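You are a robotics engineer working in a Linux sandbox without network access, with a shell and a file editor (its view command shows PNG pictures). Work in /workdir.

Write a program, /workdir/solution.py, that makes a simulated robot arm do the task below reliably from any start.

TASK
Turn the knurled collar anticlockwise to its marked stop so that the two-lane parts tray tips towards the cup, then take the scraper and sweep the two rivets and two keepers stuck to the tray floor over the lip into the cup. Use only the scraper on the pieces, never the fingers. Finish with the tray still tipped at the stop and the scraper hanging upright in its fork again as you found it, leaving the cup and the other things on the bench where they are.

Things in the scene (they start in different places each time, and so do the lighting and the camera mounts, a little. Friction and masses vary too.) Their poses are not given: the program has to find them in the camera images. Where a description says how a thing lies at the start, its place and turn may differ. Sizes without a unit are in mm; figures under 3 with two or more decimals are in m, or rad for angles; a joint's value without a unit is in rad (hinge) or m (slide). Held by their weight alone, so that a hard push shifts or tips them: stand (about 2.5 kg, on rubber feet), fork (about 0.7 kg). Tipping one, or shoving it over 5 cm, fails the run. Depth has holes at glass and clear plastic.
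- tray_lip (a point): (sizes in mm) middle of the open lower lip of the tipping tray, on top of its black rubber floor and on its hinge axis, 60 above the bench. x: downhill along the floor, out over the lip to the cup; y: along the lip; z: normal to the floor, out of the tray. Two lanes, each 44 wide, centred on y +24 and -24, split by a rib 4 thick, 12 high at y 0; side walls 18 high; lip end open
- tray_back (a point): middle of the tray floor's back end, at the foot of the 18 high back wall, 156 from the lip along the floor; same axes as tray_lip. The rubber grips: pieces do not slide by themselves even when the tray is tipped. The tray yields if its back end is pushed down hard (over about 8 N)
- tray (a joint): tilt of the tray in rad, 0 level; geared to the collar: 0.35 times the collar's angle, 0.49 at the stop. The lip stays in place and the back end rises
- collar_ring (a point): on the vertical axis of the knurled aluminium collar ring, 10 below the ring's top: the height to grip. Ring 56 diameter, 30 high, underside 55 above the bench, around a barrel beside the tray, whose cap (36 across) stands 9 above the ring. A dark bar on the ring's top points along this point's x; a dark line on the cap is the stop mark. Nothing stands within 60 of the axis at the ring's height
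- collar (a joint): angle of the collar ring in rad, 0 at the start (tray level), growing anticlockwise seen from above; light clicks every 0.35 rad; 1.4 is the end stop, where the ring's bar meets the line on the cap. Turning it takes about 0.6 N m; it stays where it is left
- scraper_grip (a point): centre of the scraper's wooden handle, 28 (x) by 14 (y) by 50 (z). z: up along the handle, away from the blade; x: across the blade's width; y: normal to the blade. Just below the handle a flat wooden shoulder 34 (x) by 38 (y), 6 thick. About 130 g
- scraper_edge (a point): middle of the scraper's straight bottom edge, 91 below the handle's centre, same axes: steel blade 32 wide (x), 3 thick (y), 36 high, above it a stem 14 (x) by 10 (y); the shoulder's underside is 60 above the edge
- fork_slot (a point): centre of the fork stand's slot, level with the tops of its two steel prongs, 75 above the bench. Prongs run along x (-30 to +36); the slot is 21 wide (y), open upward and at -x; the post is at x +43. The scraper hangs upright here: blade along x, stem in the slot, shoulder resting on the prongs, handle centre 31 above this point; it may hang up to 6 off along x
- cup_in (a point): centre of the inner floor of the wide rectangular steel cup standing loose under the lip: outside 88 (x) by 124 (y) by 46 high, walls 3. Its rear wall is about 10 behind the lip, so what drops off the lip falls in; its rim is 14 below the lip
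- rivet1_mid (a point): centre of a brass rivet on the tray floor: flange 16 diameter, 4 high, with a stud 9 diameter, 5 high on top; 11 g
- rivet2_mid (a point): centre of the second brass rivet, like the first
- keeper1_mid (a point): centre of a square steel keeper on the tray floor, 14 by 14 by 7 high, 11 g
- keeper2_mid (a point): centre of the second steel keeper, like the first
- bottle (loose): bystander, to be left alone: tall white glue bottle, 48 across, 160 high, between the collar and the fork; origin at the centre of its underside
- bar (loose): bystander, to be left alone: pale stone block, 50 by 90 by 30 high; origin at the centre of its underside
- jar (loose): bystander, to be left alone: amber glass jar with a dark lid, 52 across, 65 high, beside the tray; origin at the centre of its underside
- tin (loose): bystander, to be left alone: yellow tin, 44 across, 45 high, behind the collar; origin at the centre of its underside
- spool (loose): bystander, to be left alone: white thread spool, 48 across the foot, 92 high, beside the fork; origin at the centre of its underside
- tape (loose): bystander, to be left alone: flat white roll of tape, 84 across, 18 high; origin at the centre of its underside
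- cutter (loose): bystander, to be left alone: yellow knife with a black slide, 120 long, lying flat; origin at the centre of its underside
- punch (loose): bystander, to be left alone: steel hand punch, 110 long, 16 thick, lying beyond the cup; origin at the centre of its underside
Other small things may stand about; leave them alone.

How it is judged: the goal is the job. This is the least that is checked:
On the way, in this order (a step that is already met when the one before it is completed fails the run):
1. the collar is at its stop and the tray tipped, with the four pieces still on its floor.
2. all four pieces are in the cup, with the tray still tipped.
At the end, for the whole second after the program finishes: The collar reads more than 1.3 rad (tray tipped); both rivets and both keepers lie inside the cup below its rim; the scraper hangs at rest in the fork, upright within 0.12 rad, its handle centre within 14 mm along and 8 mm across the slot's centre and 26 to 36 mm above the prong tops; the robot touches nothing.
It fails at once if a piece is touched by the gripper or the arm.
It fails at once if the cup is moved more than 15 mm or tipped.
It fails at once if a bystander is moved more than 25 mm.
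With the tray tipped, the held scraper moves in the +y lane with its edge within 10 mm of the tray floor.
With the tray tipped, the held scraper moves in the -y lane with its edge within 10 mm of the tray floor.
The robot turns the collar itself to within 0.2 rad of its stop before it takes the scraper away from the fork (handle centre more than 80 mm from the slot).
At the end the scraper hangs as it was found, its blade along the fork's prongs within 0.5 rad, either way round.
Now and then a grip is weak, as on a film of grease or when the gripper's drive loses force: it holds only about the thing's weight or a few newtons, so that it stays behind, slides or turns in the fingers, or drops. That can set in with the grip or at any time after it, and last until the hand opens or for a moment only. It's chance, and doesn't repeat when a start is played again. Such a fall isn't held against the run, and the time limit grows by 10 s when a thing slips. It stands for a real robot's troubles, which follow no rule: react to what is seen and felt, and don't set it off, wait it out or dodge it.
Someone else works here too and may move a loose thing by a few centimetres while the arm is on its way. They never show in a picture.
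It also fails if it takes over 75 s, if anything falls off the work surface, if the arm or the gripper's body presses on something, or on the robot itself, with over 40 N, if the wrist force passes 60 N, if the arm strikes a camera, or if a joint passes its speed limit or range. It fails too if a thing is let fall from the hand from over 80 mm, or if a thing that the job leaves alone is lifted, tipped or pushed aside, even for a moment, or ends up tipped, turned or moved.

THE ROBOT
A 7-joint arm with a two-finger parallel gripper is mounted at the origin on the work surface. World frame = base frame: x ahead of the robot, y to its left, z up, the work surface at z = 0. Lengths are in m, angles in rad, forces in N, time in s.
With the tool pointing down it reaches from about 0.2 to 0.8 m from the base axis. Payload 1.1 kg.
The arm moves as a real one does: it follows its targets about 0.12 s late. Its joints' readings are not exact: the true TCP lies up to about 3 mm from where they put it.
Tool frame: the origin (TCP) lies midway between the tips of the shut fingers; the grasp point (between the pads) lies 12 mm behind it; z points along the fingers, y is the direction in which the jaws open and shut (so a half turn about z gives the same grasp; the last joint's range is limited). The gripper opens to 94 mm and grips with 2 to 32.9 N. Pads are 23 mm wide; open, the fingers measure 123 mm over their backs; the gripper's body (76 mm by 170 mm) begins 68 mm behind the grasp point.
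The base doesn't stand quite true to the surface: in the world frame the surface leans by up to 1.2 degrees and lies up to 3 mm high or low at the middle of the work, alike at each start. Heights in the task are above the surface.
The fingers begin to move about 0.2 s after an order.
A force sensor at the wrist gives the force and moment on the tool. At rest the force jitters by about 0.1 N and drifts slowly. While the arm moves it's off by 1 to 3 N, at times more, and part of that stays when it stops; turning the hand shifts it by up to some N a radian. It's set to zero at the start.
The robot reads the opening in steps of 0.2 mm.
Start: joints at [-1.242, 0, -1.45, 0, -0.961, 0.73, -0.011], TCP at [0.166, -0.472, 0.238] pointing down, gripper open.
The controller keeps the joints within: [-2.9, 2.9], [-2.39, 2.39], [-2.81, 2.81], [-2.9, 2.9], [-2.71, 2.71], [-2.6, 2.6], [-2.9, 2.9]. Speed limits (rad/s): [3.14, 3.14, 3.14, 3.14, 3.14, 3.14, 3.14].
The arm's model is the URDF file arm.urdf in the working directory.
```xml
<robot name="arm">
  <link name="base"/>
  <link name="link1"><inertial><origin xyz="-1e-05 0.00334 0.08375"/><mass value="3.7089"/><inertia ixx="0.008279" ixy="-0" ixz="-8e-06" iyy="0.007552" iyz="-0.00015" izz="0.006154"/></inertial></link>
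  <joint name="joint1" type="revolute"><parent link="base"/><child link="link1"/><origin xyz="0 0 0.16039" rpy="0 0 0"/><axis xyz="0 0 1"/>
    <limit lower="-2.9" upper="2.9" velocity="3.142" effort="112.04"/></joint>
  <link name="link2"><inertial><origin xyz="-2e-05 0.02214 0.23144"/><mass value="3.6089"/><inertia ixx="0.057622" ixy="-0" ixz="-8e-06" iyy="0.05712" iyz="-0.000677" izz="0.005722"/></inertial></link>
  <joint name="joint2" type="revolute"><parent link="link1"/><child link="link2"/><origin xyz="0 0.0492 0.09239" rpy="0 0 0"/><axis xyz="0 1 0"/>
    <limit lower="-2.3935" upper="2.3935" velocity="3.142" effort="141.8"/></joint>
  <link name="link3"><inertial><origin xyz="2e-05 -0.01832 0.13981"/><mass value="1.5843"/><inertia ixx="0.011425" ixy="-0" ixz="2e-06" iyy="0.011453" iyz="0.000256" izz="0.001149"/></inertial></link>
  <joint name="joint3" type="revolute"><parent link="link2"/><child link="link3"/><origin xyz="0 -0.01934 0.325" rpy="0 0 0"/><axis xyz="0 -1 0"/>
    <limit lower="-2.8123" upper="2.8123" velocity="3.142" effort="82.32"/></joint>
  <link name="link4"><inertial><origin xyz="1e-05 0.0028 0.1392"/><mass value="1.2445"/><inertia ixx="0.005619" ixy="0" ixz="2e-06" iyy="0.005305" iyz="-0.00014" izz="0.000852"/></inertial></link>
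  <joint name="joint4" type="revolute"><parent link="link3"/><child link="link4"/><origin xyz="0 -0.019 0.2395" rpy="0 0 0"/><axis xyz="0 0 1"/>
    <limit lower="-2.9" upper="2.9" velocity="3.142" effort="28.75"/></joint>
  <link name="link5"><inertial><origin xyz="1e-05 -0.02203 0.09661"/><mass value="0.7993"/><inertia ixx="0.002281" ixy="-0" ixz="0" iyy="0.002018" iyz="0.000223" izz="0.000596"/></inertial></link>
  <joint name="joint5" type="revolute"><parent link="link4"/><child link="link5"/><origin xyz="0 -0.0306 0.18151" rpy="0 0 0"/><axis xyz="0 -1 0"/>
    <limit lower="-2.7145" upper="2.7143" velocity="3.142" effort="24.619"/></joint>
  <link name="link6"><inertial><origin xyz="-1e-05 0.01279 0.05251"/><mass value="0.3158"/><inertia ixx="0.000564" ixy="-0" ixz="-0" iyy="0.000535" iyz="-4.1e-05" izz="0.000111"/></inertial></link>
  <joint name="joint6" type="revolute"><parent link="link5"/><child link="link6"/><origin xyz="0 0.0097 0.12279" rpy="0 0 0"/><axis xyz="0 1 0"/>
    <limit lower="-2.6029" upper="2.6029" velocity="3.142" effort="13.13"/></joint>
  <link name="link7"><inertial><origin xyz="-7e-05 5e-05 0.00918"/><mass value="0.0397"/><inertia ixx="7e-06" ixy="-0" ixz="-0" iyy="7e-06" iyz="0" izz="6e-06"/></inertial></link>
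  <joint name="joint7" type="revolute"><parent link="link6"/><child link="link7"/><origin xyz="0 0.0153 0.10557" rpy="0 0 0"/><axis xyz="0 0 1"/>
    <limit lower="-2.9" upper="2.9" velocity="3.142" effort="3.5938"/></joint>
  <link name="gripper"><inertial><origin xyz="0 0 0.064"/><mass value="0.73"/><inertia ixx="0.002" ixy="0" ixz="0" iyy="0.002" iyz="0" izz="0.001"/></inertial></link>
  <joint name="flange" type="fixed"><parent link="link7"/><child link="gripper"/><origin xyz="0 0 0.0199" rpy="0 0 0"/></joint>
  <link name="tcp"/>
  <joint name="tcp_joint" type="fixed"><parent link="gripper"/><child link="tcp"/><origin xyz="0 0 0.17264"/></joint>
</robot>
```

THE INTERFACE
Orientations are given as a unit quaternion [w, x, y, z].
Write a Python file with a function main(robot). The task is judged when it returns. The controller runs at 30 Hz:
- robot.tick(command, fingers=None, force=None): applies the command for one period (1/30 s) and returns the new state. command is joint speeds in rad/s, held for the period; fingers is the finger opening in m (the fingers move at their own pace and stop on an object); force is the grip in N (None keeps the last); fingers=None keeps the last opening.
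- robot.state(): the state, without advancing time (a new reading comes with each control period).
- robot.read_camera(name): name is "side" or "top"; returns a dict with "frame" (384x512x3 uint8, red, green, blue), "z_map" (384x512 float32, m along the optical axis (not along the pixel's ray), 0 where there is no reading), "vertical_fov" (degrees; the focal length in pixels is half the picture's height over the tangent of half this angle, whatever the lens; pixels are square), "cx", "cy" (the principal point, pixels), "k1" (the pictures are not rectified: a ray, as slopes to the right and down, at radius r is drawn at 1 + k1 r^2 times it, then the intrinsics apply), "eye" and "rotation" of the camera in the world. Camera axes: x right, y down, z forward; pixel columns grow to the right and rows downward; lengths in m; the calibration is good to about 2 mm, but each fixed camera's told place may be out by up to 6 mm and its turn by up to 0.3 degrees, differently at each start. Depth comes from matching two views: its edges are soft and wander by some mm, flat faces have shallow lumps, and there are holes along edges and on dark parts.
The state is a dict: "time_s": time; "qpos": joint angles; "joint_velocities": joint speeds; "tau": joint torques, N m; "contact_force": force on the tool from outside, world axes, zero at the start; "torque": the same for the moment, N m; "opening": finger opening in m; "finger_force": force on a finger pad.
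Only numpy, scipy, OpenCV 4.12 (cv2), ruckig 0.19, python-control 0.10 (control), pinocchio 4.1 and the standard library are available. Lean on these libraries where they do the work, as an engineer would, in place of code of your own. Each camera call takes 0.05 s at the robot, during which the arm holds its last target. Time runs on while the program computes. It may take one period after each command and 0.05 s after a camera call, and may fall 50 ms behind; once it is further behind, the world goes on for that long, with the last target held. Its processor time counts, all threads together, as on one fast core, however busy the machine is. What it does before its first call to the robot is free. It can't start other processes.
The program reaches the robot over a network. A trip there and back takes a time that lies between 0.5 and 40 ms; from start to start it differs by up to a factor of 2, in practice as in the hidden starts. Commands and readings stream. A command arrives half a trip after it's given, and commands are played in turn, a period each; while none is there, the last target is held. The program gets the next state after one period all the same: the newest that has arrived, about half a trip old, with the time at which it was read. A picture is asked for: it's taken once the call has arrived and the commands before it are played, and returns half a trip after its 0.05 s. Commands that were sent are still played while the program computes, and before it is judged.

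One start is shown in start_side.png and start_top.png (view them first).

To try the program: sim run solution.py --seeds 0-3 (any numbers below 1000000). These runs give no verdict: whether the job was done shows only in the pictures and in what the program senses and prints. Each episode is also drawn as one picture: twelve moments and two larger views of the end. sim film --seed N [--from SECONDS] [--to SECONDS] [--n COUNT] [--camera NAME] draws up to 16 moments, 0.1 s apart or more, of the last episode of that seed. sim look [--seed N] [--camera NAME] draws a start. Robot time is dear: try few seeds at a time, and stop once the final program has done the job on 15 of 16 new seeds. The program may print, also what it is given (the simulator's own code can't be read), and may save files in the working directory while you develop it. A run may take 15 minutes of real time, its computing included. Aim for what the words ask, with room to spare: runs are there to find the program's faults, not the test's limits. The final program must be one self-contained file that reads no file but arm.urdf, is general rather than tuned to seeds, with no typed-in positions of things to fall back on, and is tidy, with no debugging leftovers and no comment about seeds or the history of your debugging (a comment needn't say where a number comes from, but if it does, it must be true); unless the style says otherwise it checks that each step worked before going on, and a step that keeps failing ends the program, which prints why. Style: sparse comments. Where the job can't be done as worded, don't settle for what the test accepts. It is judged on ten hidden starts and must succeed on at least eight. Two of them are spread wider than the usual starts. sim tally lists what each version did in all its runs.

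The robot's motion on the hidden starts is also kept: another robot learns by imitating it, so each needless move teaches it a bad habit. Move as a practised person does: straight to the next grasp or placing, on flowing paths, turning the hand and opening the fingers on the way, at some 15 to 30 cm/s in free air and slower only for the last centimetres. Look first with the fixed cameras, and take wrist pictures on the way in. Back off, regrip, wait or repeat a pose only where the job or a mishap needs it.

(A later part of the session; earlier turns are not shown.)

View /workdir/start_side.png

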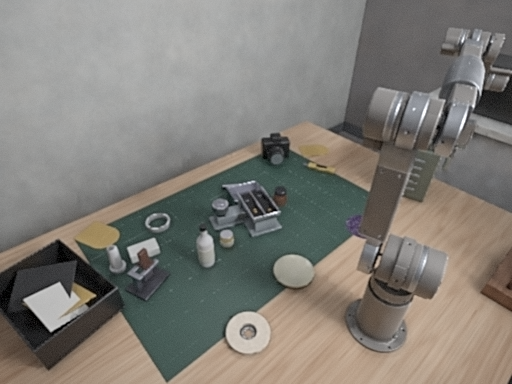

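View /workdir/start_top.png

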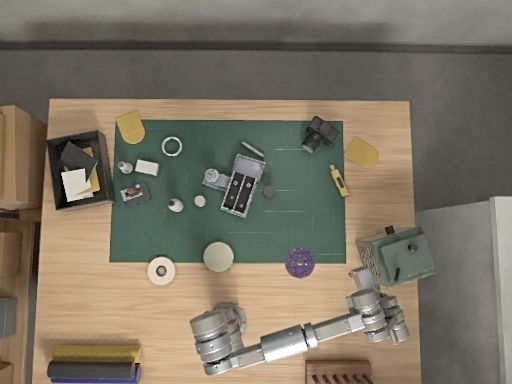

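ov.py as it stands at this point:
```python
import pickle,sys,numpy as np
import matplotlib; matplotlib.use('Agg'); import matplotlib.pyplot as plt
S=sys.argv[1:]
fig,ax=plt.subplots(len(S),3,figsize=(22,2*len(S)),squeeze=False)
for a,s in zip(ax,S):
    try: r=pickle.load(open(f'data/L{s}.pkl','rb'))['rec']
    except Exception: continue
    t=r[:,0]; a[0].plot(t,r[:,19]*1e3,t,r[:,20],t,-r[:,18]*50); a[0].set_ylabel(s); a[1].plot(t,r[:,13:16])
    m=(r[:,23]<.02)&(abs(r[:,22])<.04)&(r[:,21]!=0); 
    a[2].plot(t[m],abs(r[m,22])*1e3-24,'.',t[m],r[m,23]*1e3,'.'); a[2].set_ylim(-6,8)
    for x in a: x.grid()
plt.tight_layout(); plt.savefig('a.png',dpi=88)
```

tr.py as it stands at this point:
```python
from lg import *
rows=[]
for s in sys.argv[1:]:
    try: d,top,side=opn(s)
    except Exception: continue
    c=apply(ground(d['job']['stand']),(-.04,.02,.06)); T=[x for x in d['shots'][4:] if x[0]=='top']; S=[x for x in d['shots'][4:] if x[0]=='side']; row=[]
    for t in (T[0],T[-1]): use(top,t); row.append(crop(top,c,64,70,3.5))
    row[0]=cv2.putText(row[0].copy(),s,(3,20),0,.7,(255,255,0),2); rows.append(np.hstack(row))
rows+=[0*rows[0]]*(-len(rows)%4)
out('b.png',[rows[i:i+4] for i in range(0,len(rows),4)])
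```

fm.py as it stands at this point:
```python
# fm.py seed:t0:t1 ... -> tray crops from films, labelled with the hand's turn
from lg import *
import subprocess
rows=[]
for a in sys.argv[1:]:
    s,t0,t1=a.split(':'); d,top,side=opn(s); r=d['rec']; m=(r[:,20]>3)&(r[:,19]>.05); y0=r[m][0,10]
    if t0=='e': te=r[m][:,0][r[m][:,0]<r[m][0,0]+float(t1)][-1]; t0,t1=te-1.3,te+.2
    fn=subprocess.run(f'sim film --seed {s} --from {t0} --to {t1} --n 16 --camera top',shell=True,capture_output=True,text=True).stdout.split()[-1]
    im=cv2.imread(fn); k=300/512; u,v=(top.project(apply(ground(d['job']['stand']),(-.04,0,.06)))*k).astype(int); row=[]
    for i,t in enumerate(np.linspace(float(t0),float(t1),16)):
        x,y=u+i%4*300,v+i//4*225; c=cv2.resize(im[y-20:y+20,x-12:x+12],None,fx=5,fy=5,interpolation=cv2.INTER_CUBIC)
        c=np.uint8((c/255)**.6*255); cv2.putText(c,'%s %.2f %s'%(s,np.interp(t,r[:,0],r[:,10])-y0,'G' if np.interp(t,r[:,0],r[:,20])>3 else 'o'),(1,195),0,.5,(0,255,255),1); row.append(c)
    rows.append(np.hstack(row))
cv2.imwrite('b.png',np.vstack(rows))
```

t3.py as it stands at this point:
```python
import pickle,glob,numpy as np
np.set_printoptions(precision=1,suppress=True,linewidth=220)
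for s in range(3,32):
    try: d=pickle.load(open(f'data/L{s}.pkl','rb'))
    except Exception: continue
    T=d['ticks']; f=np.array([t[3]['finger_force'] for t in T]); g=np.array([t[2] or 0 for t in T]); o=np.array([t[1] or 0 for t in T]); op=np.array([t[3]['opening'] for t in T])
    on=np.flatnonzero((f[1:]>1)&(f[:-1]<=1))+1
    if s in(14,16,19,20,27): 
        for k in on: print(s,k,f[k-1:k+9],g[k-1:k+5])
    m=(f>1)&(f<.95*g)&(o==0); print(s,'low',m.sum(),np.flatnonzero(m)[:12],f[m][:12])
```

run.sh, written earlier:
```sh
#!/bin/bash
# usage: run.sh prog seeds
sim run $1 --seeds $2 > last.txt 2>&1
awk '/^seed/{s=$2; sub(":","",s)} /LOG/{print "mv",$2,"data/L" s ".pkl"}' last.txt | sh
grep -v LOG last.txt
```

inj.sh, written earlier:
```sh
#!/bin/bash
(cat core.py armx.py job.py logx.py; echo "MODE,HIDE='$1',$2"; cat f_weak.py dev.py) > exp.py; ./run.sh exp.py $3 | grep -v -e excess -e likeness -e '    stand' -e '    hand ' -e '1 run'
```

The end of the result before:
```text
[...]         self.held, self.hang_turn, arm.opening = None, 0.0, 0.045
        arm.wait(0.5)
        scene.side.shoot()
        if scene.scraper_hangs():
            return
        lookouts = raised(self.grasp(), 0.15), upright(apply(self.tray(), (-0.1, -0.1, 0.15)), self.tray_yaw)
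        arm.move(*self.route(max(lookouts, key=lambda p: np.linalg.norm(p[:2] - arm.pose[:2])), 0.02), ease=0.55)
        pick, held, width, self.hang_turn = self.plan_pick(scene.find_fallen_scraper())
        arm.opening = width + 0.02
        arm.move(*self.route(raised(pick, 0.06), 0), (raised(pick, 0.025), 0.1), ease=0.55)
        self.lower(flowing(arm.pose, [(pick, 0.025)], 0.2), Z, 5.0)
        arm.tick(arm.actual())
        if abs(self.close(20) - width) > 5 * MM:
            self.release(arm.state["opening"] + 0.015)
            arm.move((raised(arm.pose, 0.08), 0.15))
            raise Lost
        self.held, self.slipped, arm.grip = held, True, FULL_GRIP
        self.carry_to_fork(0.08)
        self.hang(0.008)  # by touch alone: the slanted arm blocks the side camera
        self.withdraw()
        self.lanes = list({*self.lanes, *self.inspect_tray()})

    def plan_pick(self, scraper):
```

```bash
cd /workdir && cat > f_miss.py <<'E'

_push=Job.push; ST=dict(n=0)
def push(s,x,lane):
    ST['n']+=1
    if ST['n']==2: print('INJECT skip'); return
    return _push(s,x,lane)
Job.push=push
E
cat core.py armx.py job.py logx.py f_miss.py dev.py > exp.py; ./run.sh exp.py 28; ./inj.sh collar 0 29; ./inj.sh carry 0 30;  python ov.py 28 29 30 && python tr.py 28 29 30
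```

View /workdir/a.png

```text
seed 28: ran (34.03 s, 0.48 s of it while the program computed)
  peaks (forces smoothed over 0.04 s; joint_speed as a share of its limit): {'wrist_N': 22.89, 'joint_speed': 0.39}
  printed:
    INJECT skip
    Pieces are left on the tray.
    Done: the tray is tipped and clear, and the scraper hangs in its fork.
seed 28 drawn, picture: /workdir/pics/film_85_28.png
1 run
seed 29: ran (31.2 s, 0.5 s of it while the program computed)
  peaks (forces smoothed over 0.04 s; joint_speed as a share of its limit): {'wrist_N': 16.9, 'joint_speed': 0.4}
  printed:
    INJECT collar 5.1417
    The collar slipped in the fingers; gripping it again.
    Done: the tray is tipped and clear, and the scraper hangs in its fork.
seed 29 drawn, picture: /workdir/pics/film_86_29.png
seed 30: ran (29.5 s, 0.45 s of it while the program computed)
  peaks (forces smoothed over 0.04 s; joint_speed as a share of its limit): {'wrist_N': 19.4, 'joint_speed': 0.36}
  printed:
    INJECT carry 12.0167
    The grip is weak; taking a fresh one.
    Done: the tray is tipped and clear, and the scraper hangs in its fork.
seed 30 drawn, picture: /workdir/pics/film_87_30.png
```

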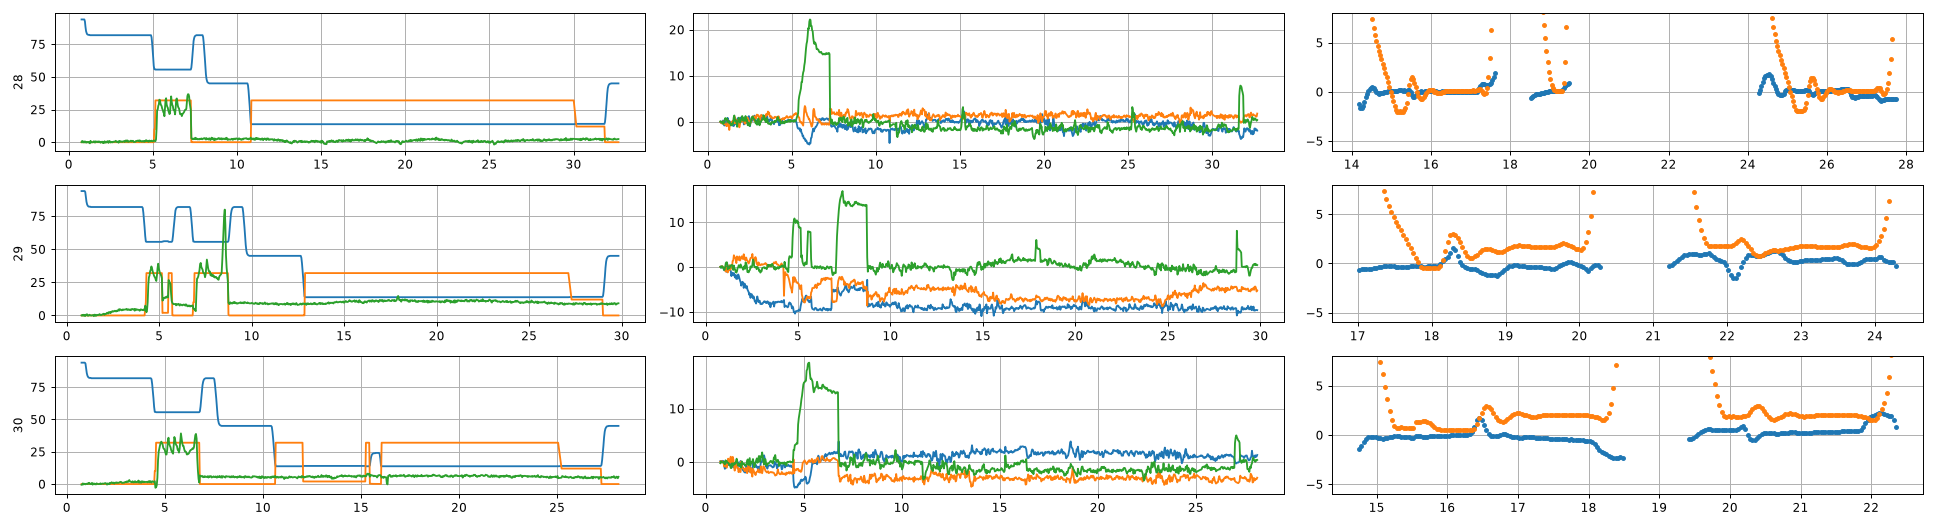

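```bash
cd /workdir && sim run solution.py --seeds 100-103
```

```text
seed 100: ran (27.81 s, 0.47 s of it while the program computed)
  peaks (forces smoothed over 0.04 s; joint_speed as a share of its limit): {'wrist_N': 19.66, 'joint_speed': 0.36}
  printed:
    The pieces have slid off the tray by themselves; sweeping both lanes all the same.
    Done: the tray is tipped and clear, and the scraper hangs in its fork.
seed 101: ran (28.52 s, 0.53 s of it while the program computed)
  peaks (forces smoothed over 0.04 s; joint_speed as a share of its limit): {'wrist_N': 24.78, 'joint_speed': 0.35}
  printed:
    The pieces have slid off the tray by themselves; sweeping both lanes all the same.
    Done: the tray is tipped and clear, and the scraper hangs in its fork.
seed 102: ran (26.62 s, 0.45 s of it while the program computed)
  peaks (forces smoothed over 0.04 s; joint_speed as a share of its limit): {'wrist_N': 26.53, 'joint_speed': 0.35}
  printed:
    The pieces have slid off the tray by themselves; sweeping both lanes all the same.
    Done: the tray is tipped and clear, and the scraper hangs in its fork.
seed 103: ran (30.49 s, 0.59 s of it while the program computed)
  peaks (forces smoothed over 0.04 s; joint_speed as a share of its limit): {'wrist_N': 27.09, 'joint_speed': 0.44}
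  printed:
    The pieces have slid off the tray by themselves; sweeping both lanes all the same.
    The grip is weak; setting the scraper back.
    Done: the tray is tipped and clear, and the scraper hangs in its fork.
seed 100 drawn, picture: /workdir/pics/film_91_100.png
seed 101 drawn, picture: /workdir/pics/film_91_101.png
seed 102 drawn, picture: /workdir/pics/film_91_102.png
seed 103 drawn, picture: /workdir/pics/film_91_103.png
4 run
```

View /workdir/pics/film_91_100.png

```bash
cd /workdir && sim film --seed 101 --from 5.4 --to 8.4 --n 16 --camera top; sim --help 2>&1 | head -30
```

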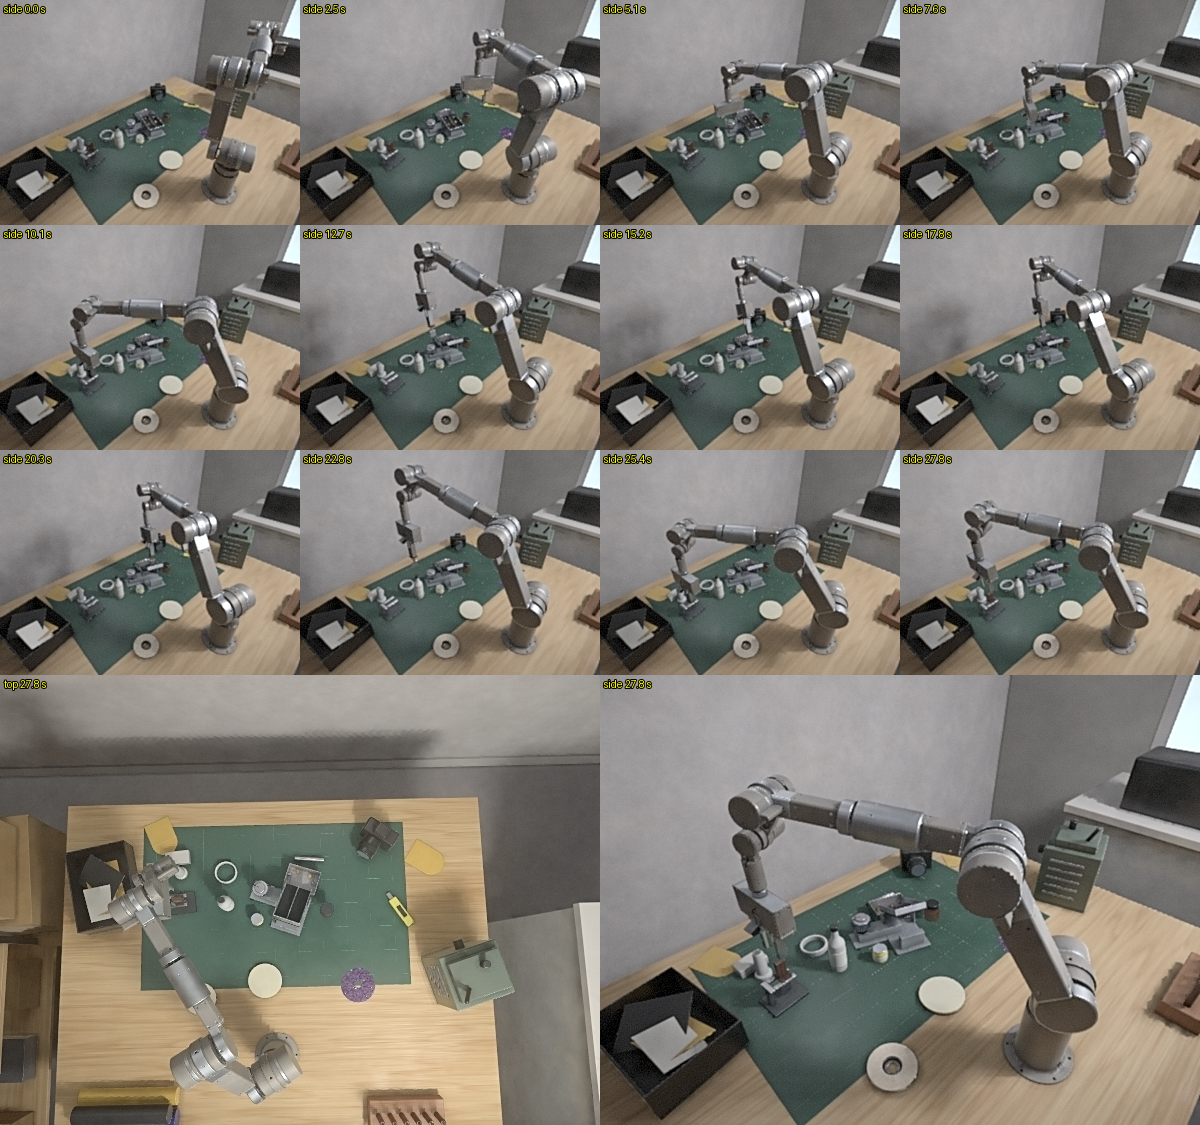

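```text
picture: /workdir/pics/part_14_101.png
usage: sim [-h] {run,look,film,tally} ...

positional arguments:
  {run,look,film,tally}

options:
  -h, --help            show this help message and exit
```

View /workdir/pics/part_14_101.png

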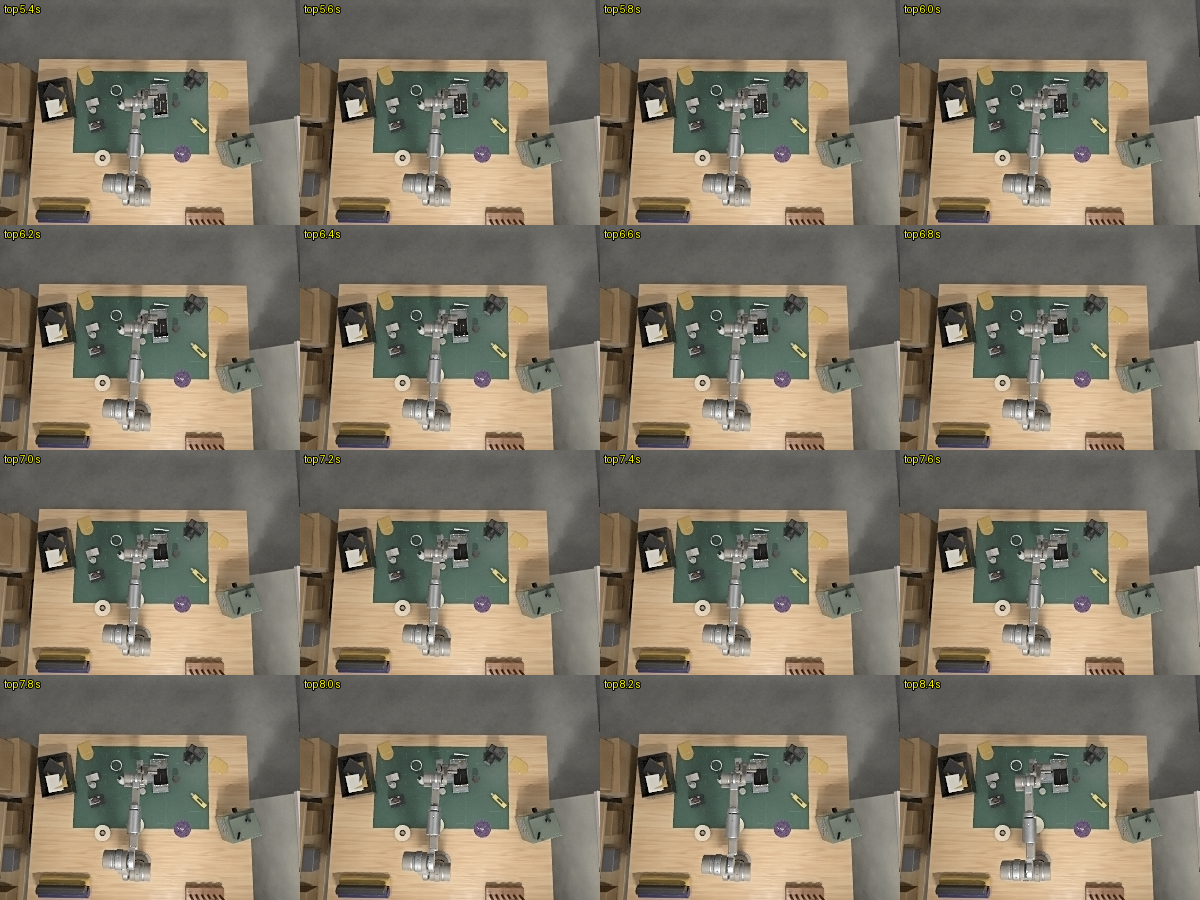

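```bash
cd /workdir && cat core.py armx.py job.py logx.py dev.py > exp.py; ./run.sh exp.py 100-103 | grep -v drawn; python fm.py 100:e:4 101:e:4 102:e:4 103:e:4
```

View /workdir/b.png

```text
seed 100: ran (30.33 s, 0.53 s of it while the program computed)
  peaks (forces smoothed over 0.04 s; joint_speed as a share of its limit): {'wrist_N': 19.2, 'joint_speed': 0.36}
  printed:
    The pieces have slid off the tray by themselves; sweeping both lanes all the same.
    The grip is weak; taking a fresh one.
    The grip is weak; taking a fresh one.
    Done: the tray is tipped and clear, and the scraper hangs in its fork.
seed 101: ran (31.67 s, 0.56 s of it while the program computed)
  peaks (forces smoothed over 0.04 s; joint_speed as a share of its limit): {'wrist_N': 23.93, 'joint_speed': 0.36}
  printed:
    The pieces have slid off the tray by themselves; sweeping both lanes all the same.
    The grip is weak; setting the scraper back.
    The grip is weak; taking a fresh one.
    The grip is weak; taking a fresh one.
    Done: the tray is tipped and clear, and the scraper hangs in its fork.
seed 102: ran (26.62 s, 0.48 s of it while the program computed)
  peaks (forces smoothed over 0.04 s; joint_speed as a share of its limit): {'wrist_N': 27.74, 'joint_speed': 0.35}
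  printed:
    The pieces have slid off the tray by themselves; sweeping both lanes all the same.
    Done: the tray is tipped and clear, and the scraper hangs in its fork.
seed 103: ran (27.37 s, 0.57 s of it while the program computed)
  peaks (forces smoothed over 0.04 s; joint_speed as a share of its limit): {'wrist_N': 27.49, 'joint_speed': 0.44}
  printed:
    The pieces have slid off the tray by themselves; sweeping both lanes all the same.
    Done: the tray is tipped and clear, and the scraper hangs in its fork.
4 run
```

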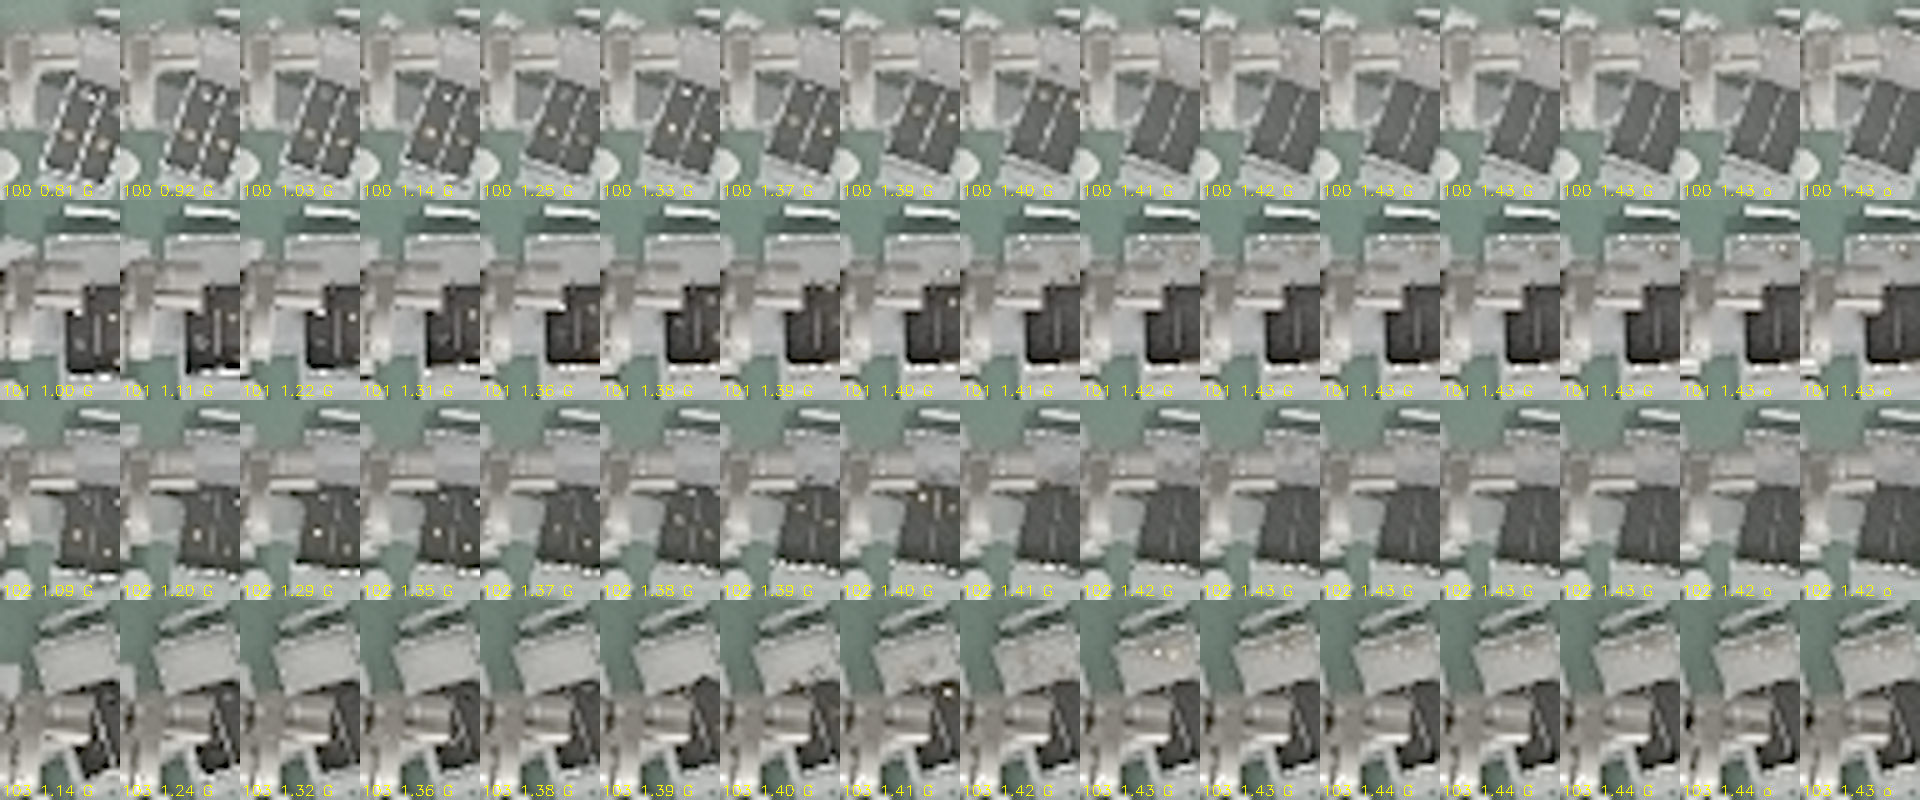

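```bash
cd /workdir && python ov.py 100 101 102 103; cat > t3.py <<'E'
import pickle,numpy as np
np.set_printoptions(precision=3,suppress=True,linewidth=220)
for s in (100,101,102,103,28,30):
    d=pickle.load(open(f'data/L{s}.pkl','rb')); r=d['rec']; m=np.flatnonzero((r[:,20]>3)&(r[:,19]>.05)); y0=r[m[0],10]; k=m[-27:]
    print(s,'cmd',r[k,4]-y0,'\n   act',r[k,10]-y0,'\n   tq ',r[m[0]-3,18]-r[k,18])
    if s in(100,101):
        f=r[:,20]; m=(r[:,19]<.016)&(f<29)&(r[:,0]<r[-1,0]-3); print(np.c_[r[m,0],f[m],r[m,19]*1e3].T.round(2))
E
python t3.py
```

View /workdir/a.png

```text
100 cmd [1.371 1.382 1.389 1.392 1.395 1.397 1.4   1.403 1.405 1.408 1.411 1.413 1.416 1.419 1.421 1.424 1.427 1.429 1.432 1.435 1.425 1.425 1.425 1.425 1.425 1.425 1.425] 
   act [1.278 1.306 1.329 1.348 1.364 1.374 1.382 1.388 1.393 1.397 1.4   1.404 1.407 1.41  1.412 1.415 1.418 1.421 1.423 1.425 1.427 1.429 1.429 1.429 1.429 1.429 1.429] 
   tq  [0.446 0.431 0.415 0.404 0.372 0.405 0.431 0.445 0.437 0.458 0.461 0.374 0.438 0.394 0.483 0.521 0.467 0.392 0.581 0.649 0.662 0.586 0.563 0.565 0.572 0.558 0.561]
[[16.86 16.89 16.92 16.96 16.99 17.02 17.06 17.09 17.12 17.16 17.19 17.23 17.26 17.29 17.32 17.89 19.12 19.16 19.19 19.23 19.26 19.29 19.32 19.36 19.39 19.42 19.46 19.49 19.52 19.56 19.59 19.62 19.66 19.69 19.73 19.76
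  19.79 19.82 19.86 19.89 19.92 19.96 19.99 20.02 20.06 20.09 20.12 20.16 20.19 20.23 20.26 20.29 20.32 20.36 20.39 20.42 20.46 20.49 20.52 20.56 20.59 20.62 20.66 20.69 21.26]
 [15.06 10.71  9.87  9.68  9.63  9.62  9.62  9.62  9.62  9.62  9.62  9.62  9.62  9.62  0.    3.9  22.04 16.8  15.74 15.49 15.43 15.42 15.42 15.42 15.42 15.42 15.42 15.42 15.42 15.42 15.42 15.42 15.42 15.42 15.42 15.42
  15.42 15.42 15.42 15.42 15.42 15.42 15.42 15.42 15.42 15.42 15.42 15.42 15.42 15.42 15.42 15.42 15.42 15.42 15.42 15.42 15.42 15.42 15.42 15.42 15.42 15.42 15.42  0.21  4.15]
 [14.02 14.02 14.02 14.02 14.02 14.02 14.02 14.02 14.02 14.02 14.02 14.02 14.02 14.02 14.76 14.27 14.02 14.02 14.02 14.02 14.02 14.02 14.02 14.02 14.02 14.02 14.02 14.02 14.02 14.02 14.02 14.02 14.02 14.02 14.02 14.02
  14.02 14.02 14.02 14.02 14.02 14.02 14.02 14.02 14.02 14.02 14.02 14.02 14.02 14.02 14.02 14.02 14.02 14.02 14.02 14.02 14.02 14.02 14.02 14.02 14.02 14.02 14.02 14.76 14.27]]
101 cmd [1.397 1.4   1.402 1.405 1.408 1.41  1.413 1.416 1.418 1.421 1.424 1.426 1.429 1.432 1.434 1.437 1.44  1.442 1.445 1.448 1.431 1.431 1.431 1.431 1.431 1.431 1.431] 
   act [1.37  1.377 1.382 1.387 1.39  1.394 1.397 1.4   1.403 1.406 1.408 1.412 1.414 1.416 1.419 1.421 1.424 1.427 1.429 1.431 1.432 1.433 1.433 1.432 1.431 1.431 1.431] 
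   tq  [0.37  0.388 0.406 0.425 0.43  0.435 0.436 0.452 0.447 0.409 0.453 0.413 0.456 0.411 0.459 0.47  0.472 0.49  0.55  0.651 0.745 0.744 0.74  0.571 0.454 0.376 0.328]
[[11.07 11.27 11.3  11.33 11.37 11.4  11.43 11.47 11.5  11.53 11.57 11.6  11.63 11.67 11.7  11.73 11.77 12.4  13.57 13.6  13.63 17.36 20.56 20.59 20.62 22.19]
 [ 0.02 23.98 12.   12.   12.   12.   12.   12.   12.01 12.02 12.03 12.03 12.03 12.03 12.03 12.02  0.    0.82 11.73  8.58  7.96  0.11 13.88  8.75  7.83  0.04]
 [14.51 13.78 14.02 14.02 14.02 14.02 14.02 14.02 14.02 14.02 14.02 14.02 14.02 14.02 14.02 14.02 15.5  14.51 14.02 14.02 14.02 15.25 14.02 14.02 14.02 15.25]]
102 cmd [1.405 1.408 1.41  1.413 1.416 1.418 1.421 1.424 1.426 1.429 1.432 1.434 1.437 1.44  1.442 1.445 1.448 1.45  1.453 1.456 1.429 1.429 1.429 1.429 1.429 1.429 1.429] 
   act [1.377 1.381 1.385 1.388 1.39  1.393 1.396 1.399 1.402 1.404 1.407 1.41  1.412 1.414 1.417 1.42  1.422 1.425 1.428 1.429 1.431 1.432 1.431 1.429 1.428 1.426 1.425] 
   tq  [ 0.37   0.373  0.391  0.399  0.385  0.405  0.408  0.401  0.378  0.413  0.42   0.33   0.45   0.38   0.495  0.433  0.483  0.408  0.478  0.573  0.686  0.701  0.525  0.188 -0.043 -0.098 -0.162]
103 cmd [1.408 1.41  1.413 1.416 1.418 1.421 1.424 1.426 1.429 1.432 1.434 1.437 1.44  1.442 1.445 1.448 1.45  1.453 1.456 1.458 1.438 1.438 1.438 1.438 1.438 1.438 1.438] 
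   act [1.387 1.39  1.393 1.396 1.399 1.401 1.405 1.406 1.41  1.412 1.415 1.418 1.42  1.423 1.426 1.429 1.431 1.435 1.436 1.438 1.439 1.44  1.44  1.439 1.438 1.437 1.437] 
   tq  [0.472 0.466 0.495 0.48  0.51  0.5   0.413 0.582 0.448 0.472 0.494 0.434 0.512 0.52  0.439 0.506 0.462 0.352 0.541 0.661 0.76  0.787 0.76  0.494 0.327 0.201 0.132]
28 cmd [1.21  1.246 1.28  1.309 1.334 1.354 1.37  1.382 1.389 1.392 1.394 1.397 1.4   1.402 1.405 1.408 1.41  1.413 1.416 1.418 1.404 1.404 1.404 1.404 1.404 1.404 1.404] 
   act [1.075 1.111 1.149 1.185 1.22  1.253 1.283 1.309 1.331 1.349 1.363 1.373 1.38  1.385 1.39  1.393 1.397 1.4   1.402 1.404 1.406 1.407 1.407 1.407 1.406 1.406 1.406] 
   tq  [0.639 0.658 0.594 0.542 0.516 0.506 0.463 0.417 0.418 0.42  0.387 0.414 0.426 0.441 0.449 0.471 0.484 0.487 0.497 0.604 0.695 0.722 0.721 0.692 0.59  0.531 0.482]
30 cmd [1.309 1.334 1.354 1.371 1.382 1.389 1.392 1.394 1.397 1.4   1.402 1.405 1.408 1.41  1.413 1.416 1.418 1.421 1.424 1.426 1.404 1.404 1.404 1.404 1.404 1.404 1.404] 
   act [1.174 1.209 1.242 1.272 1.299 1.322 1.341 1.356 1.366 1.374 1.379 1.384 1.387 1.39  1.393 1.396 1.398 1.401 1.403 1.404 1.406 1.407 1.406 1.405 1.404 1.403 1.402] 
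   tq  [ 0.598  0.553  0.55   0.503  0.468  0.465  0.457  0.42   0.421  0.427  0.435  0.456  0.478  0.488  0.492  0.504  0.515  0.508  0.535  0.638  0.718  0.737  0.665  0.356  0.165  0.04  -0.014]
```

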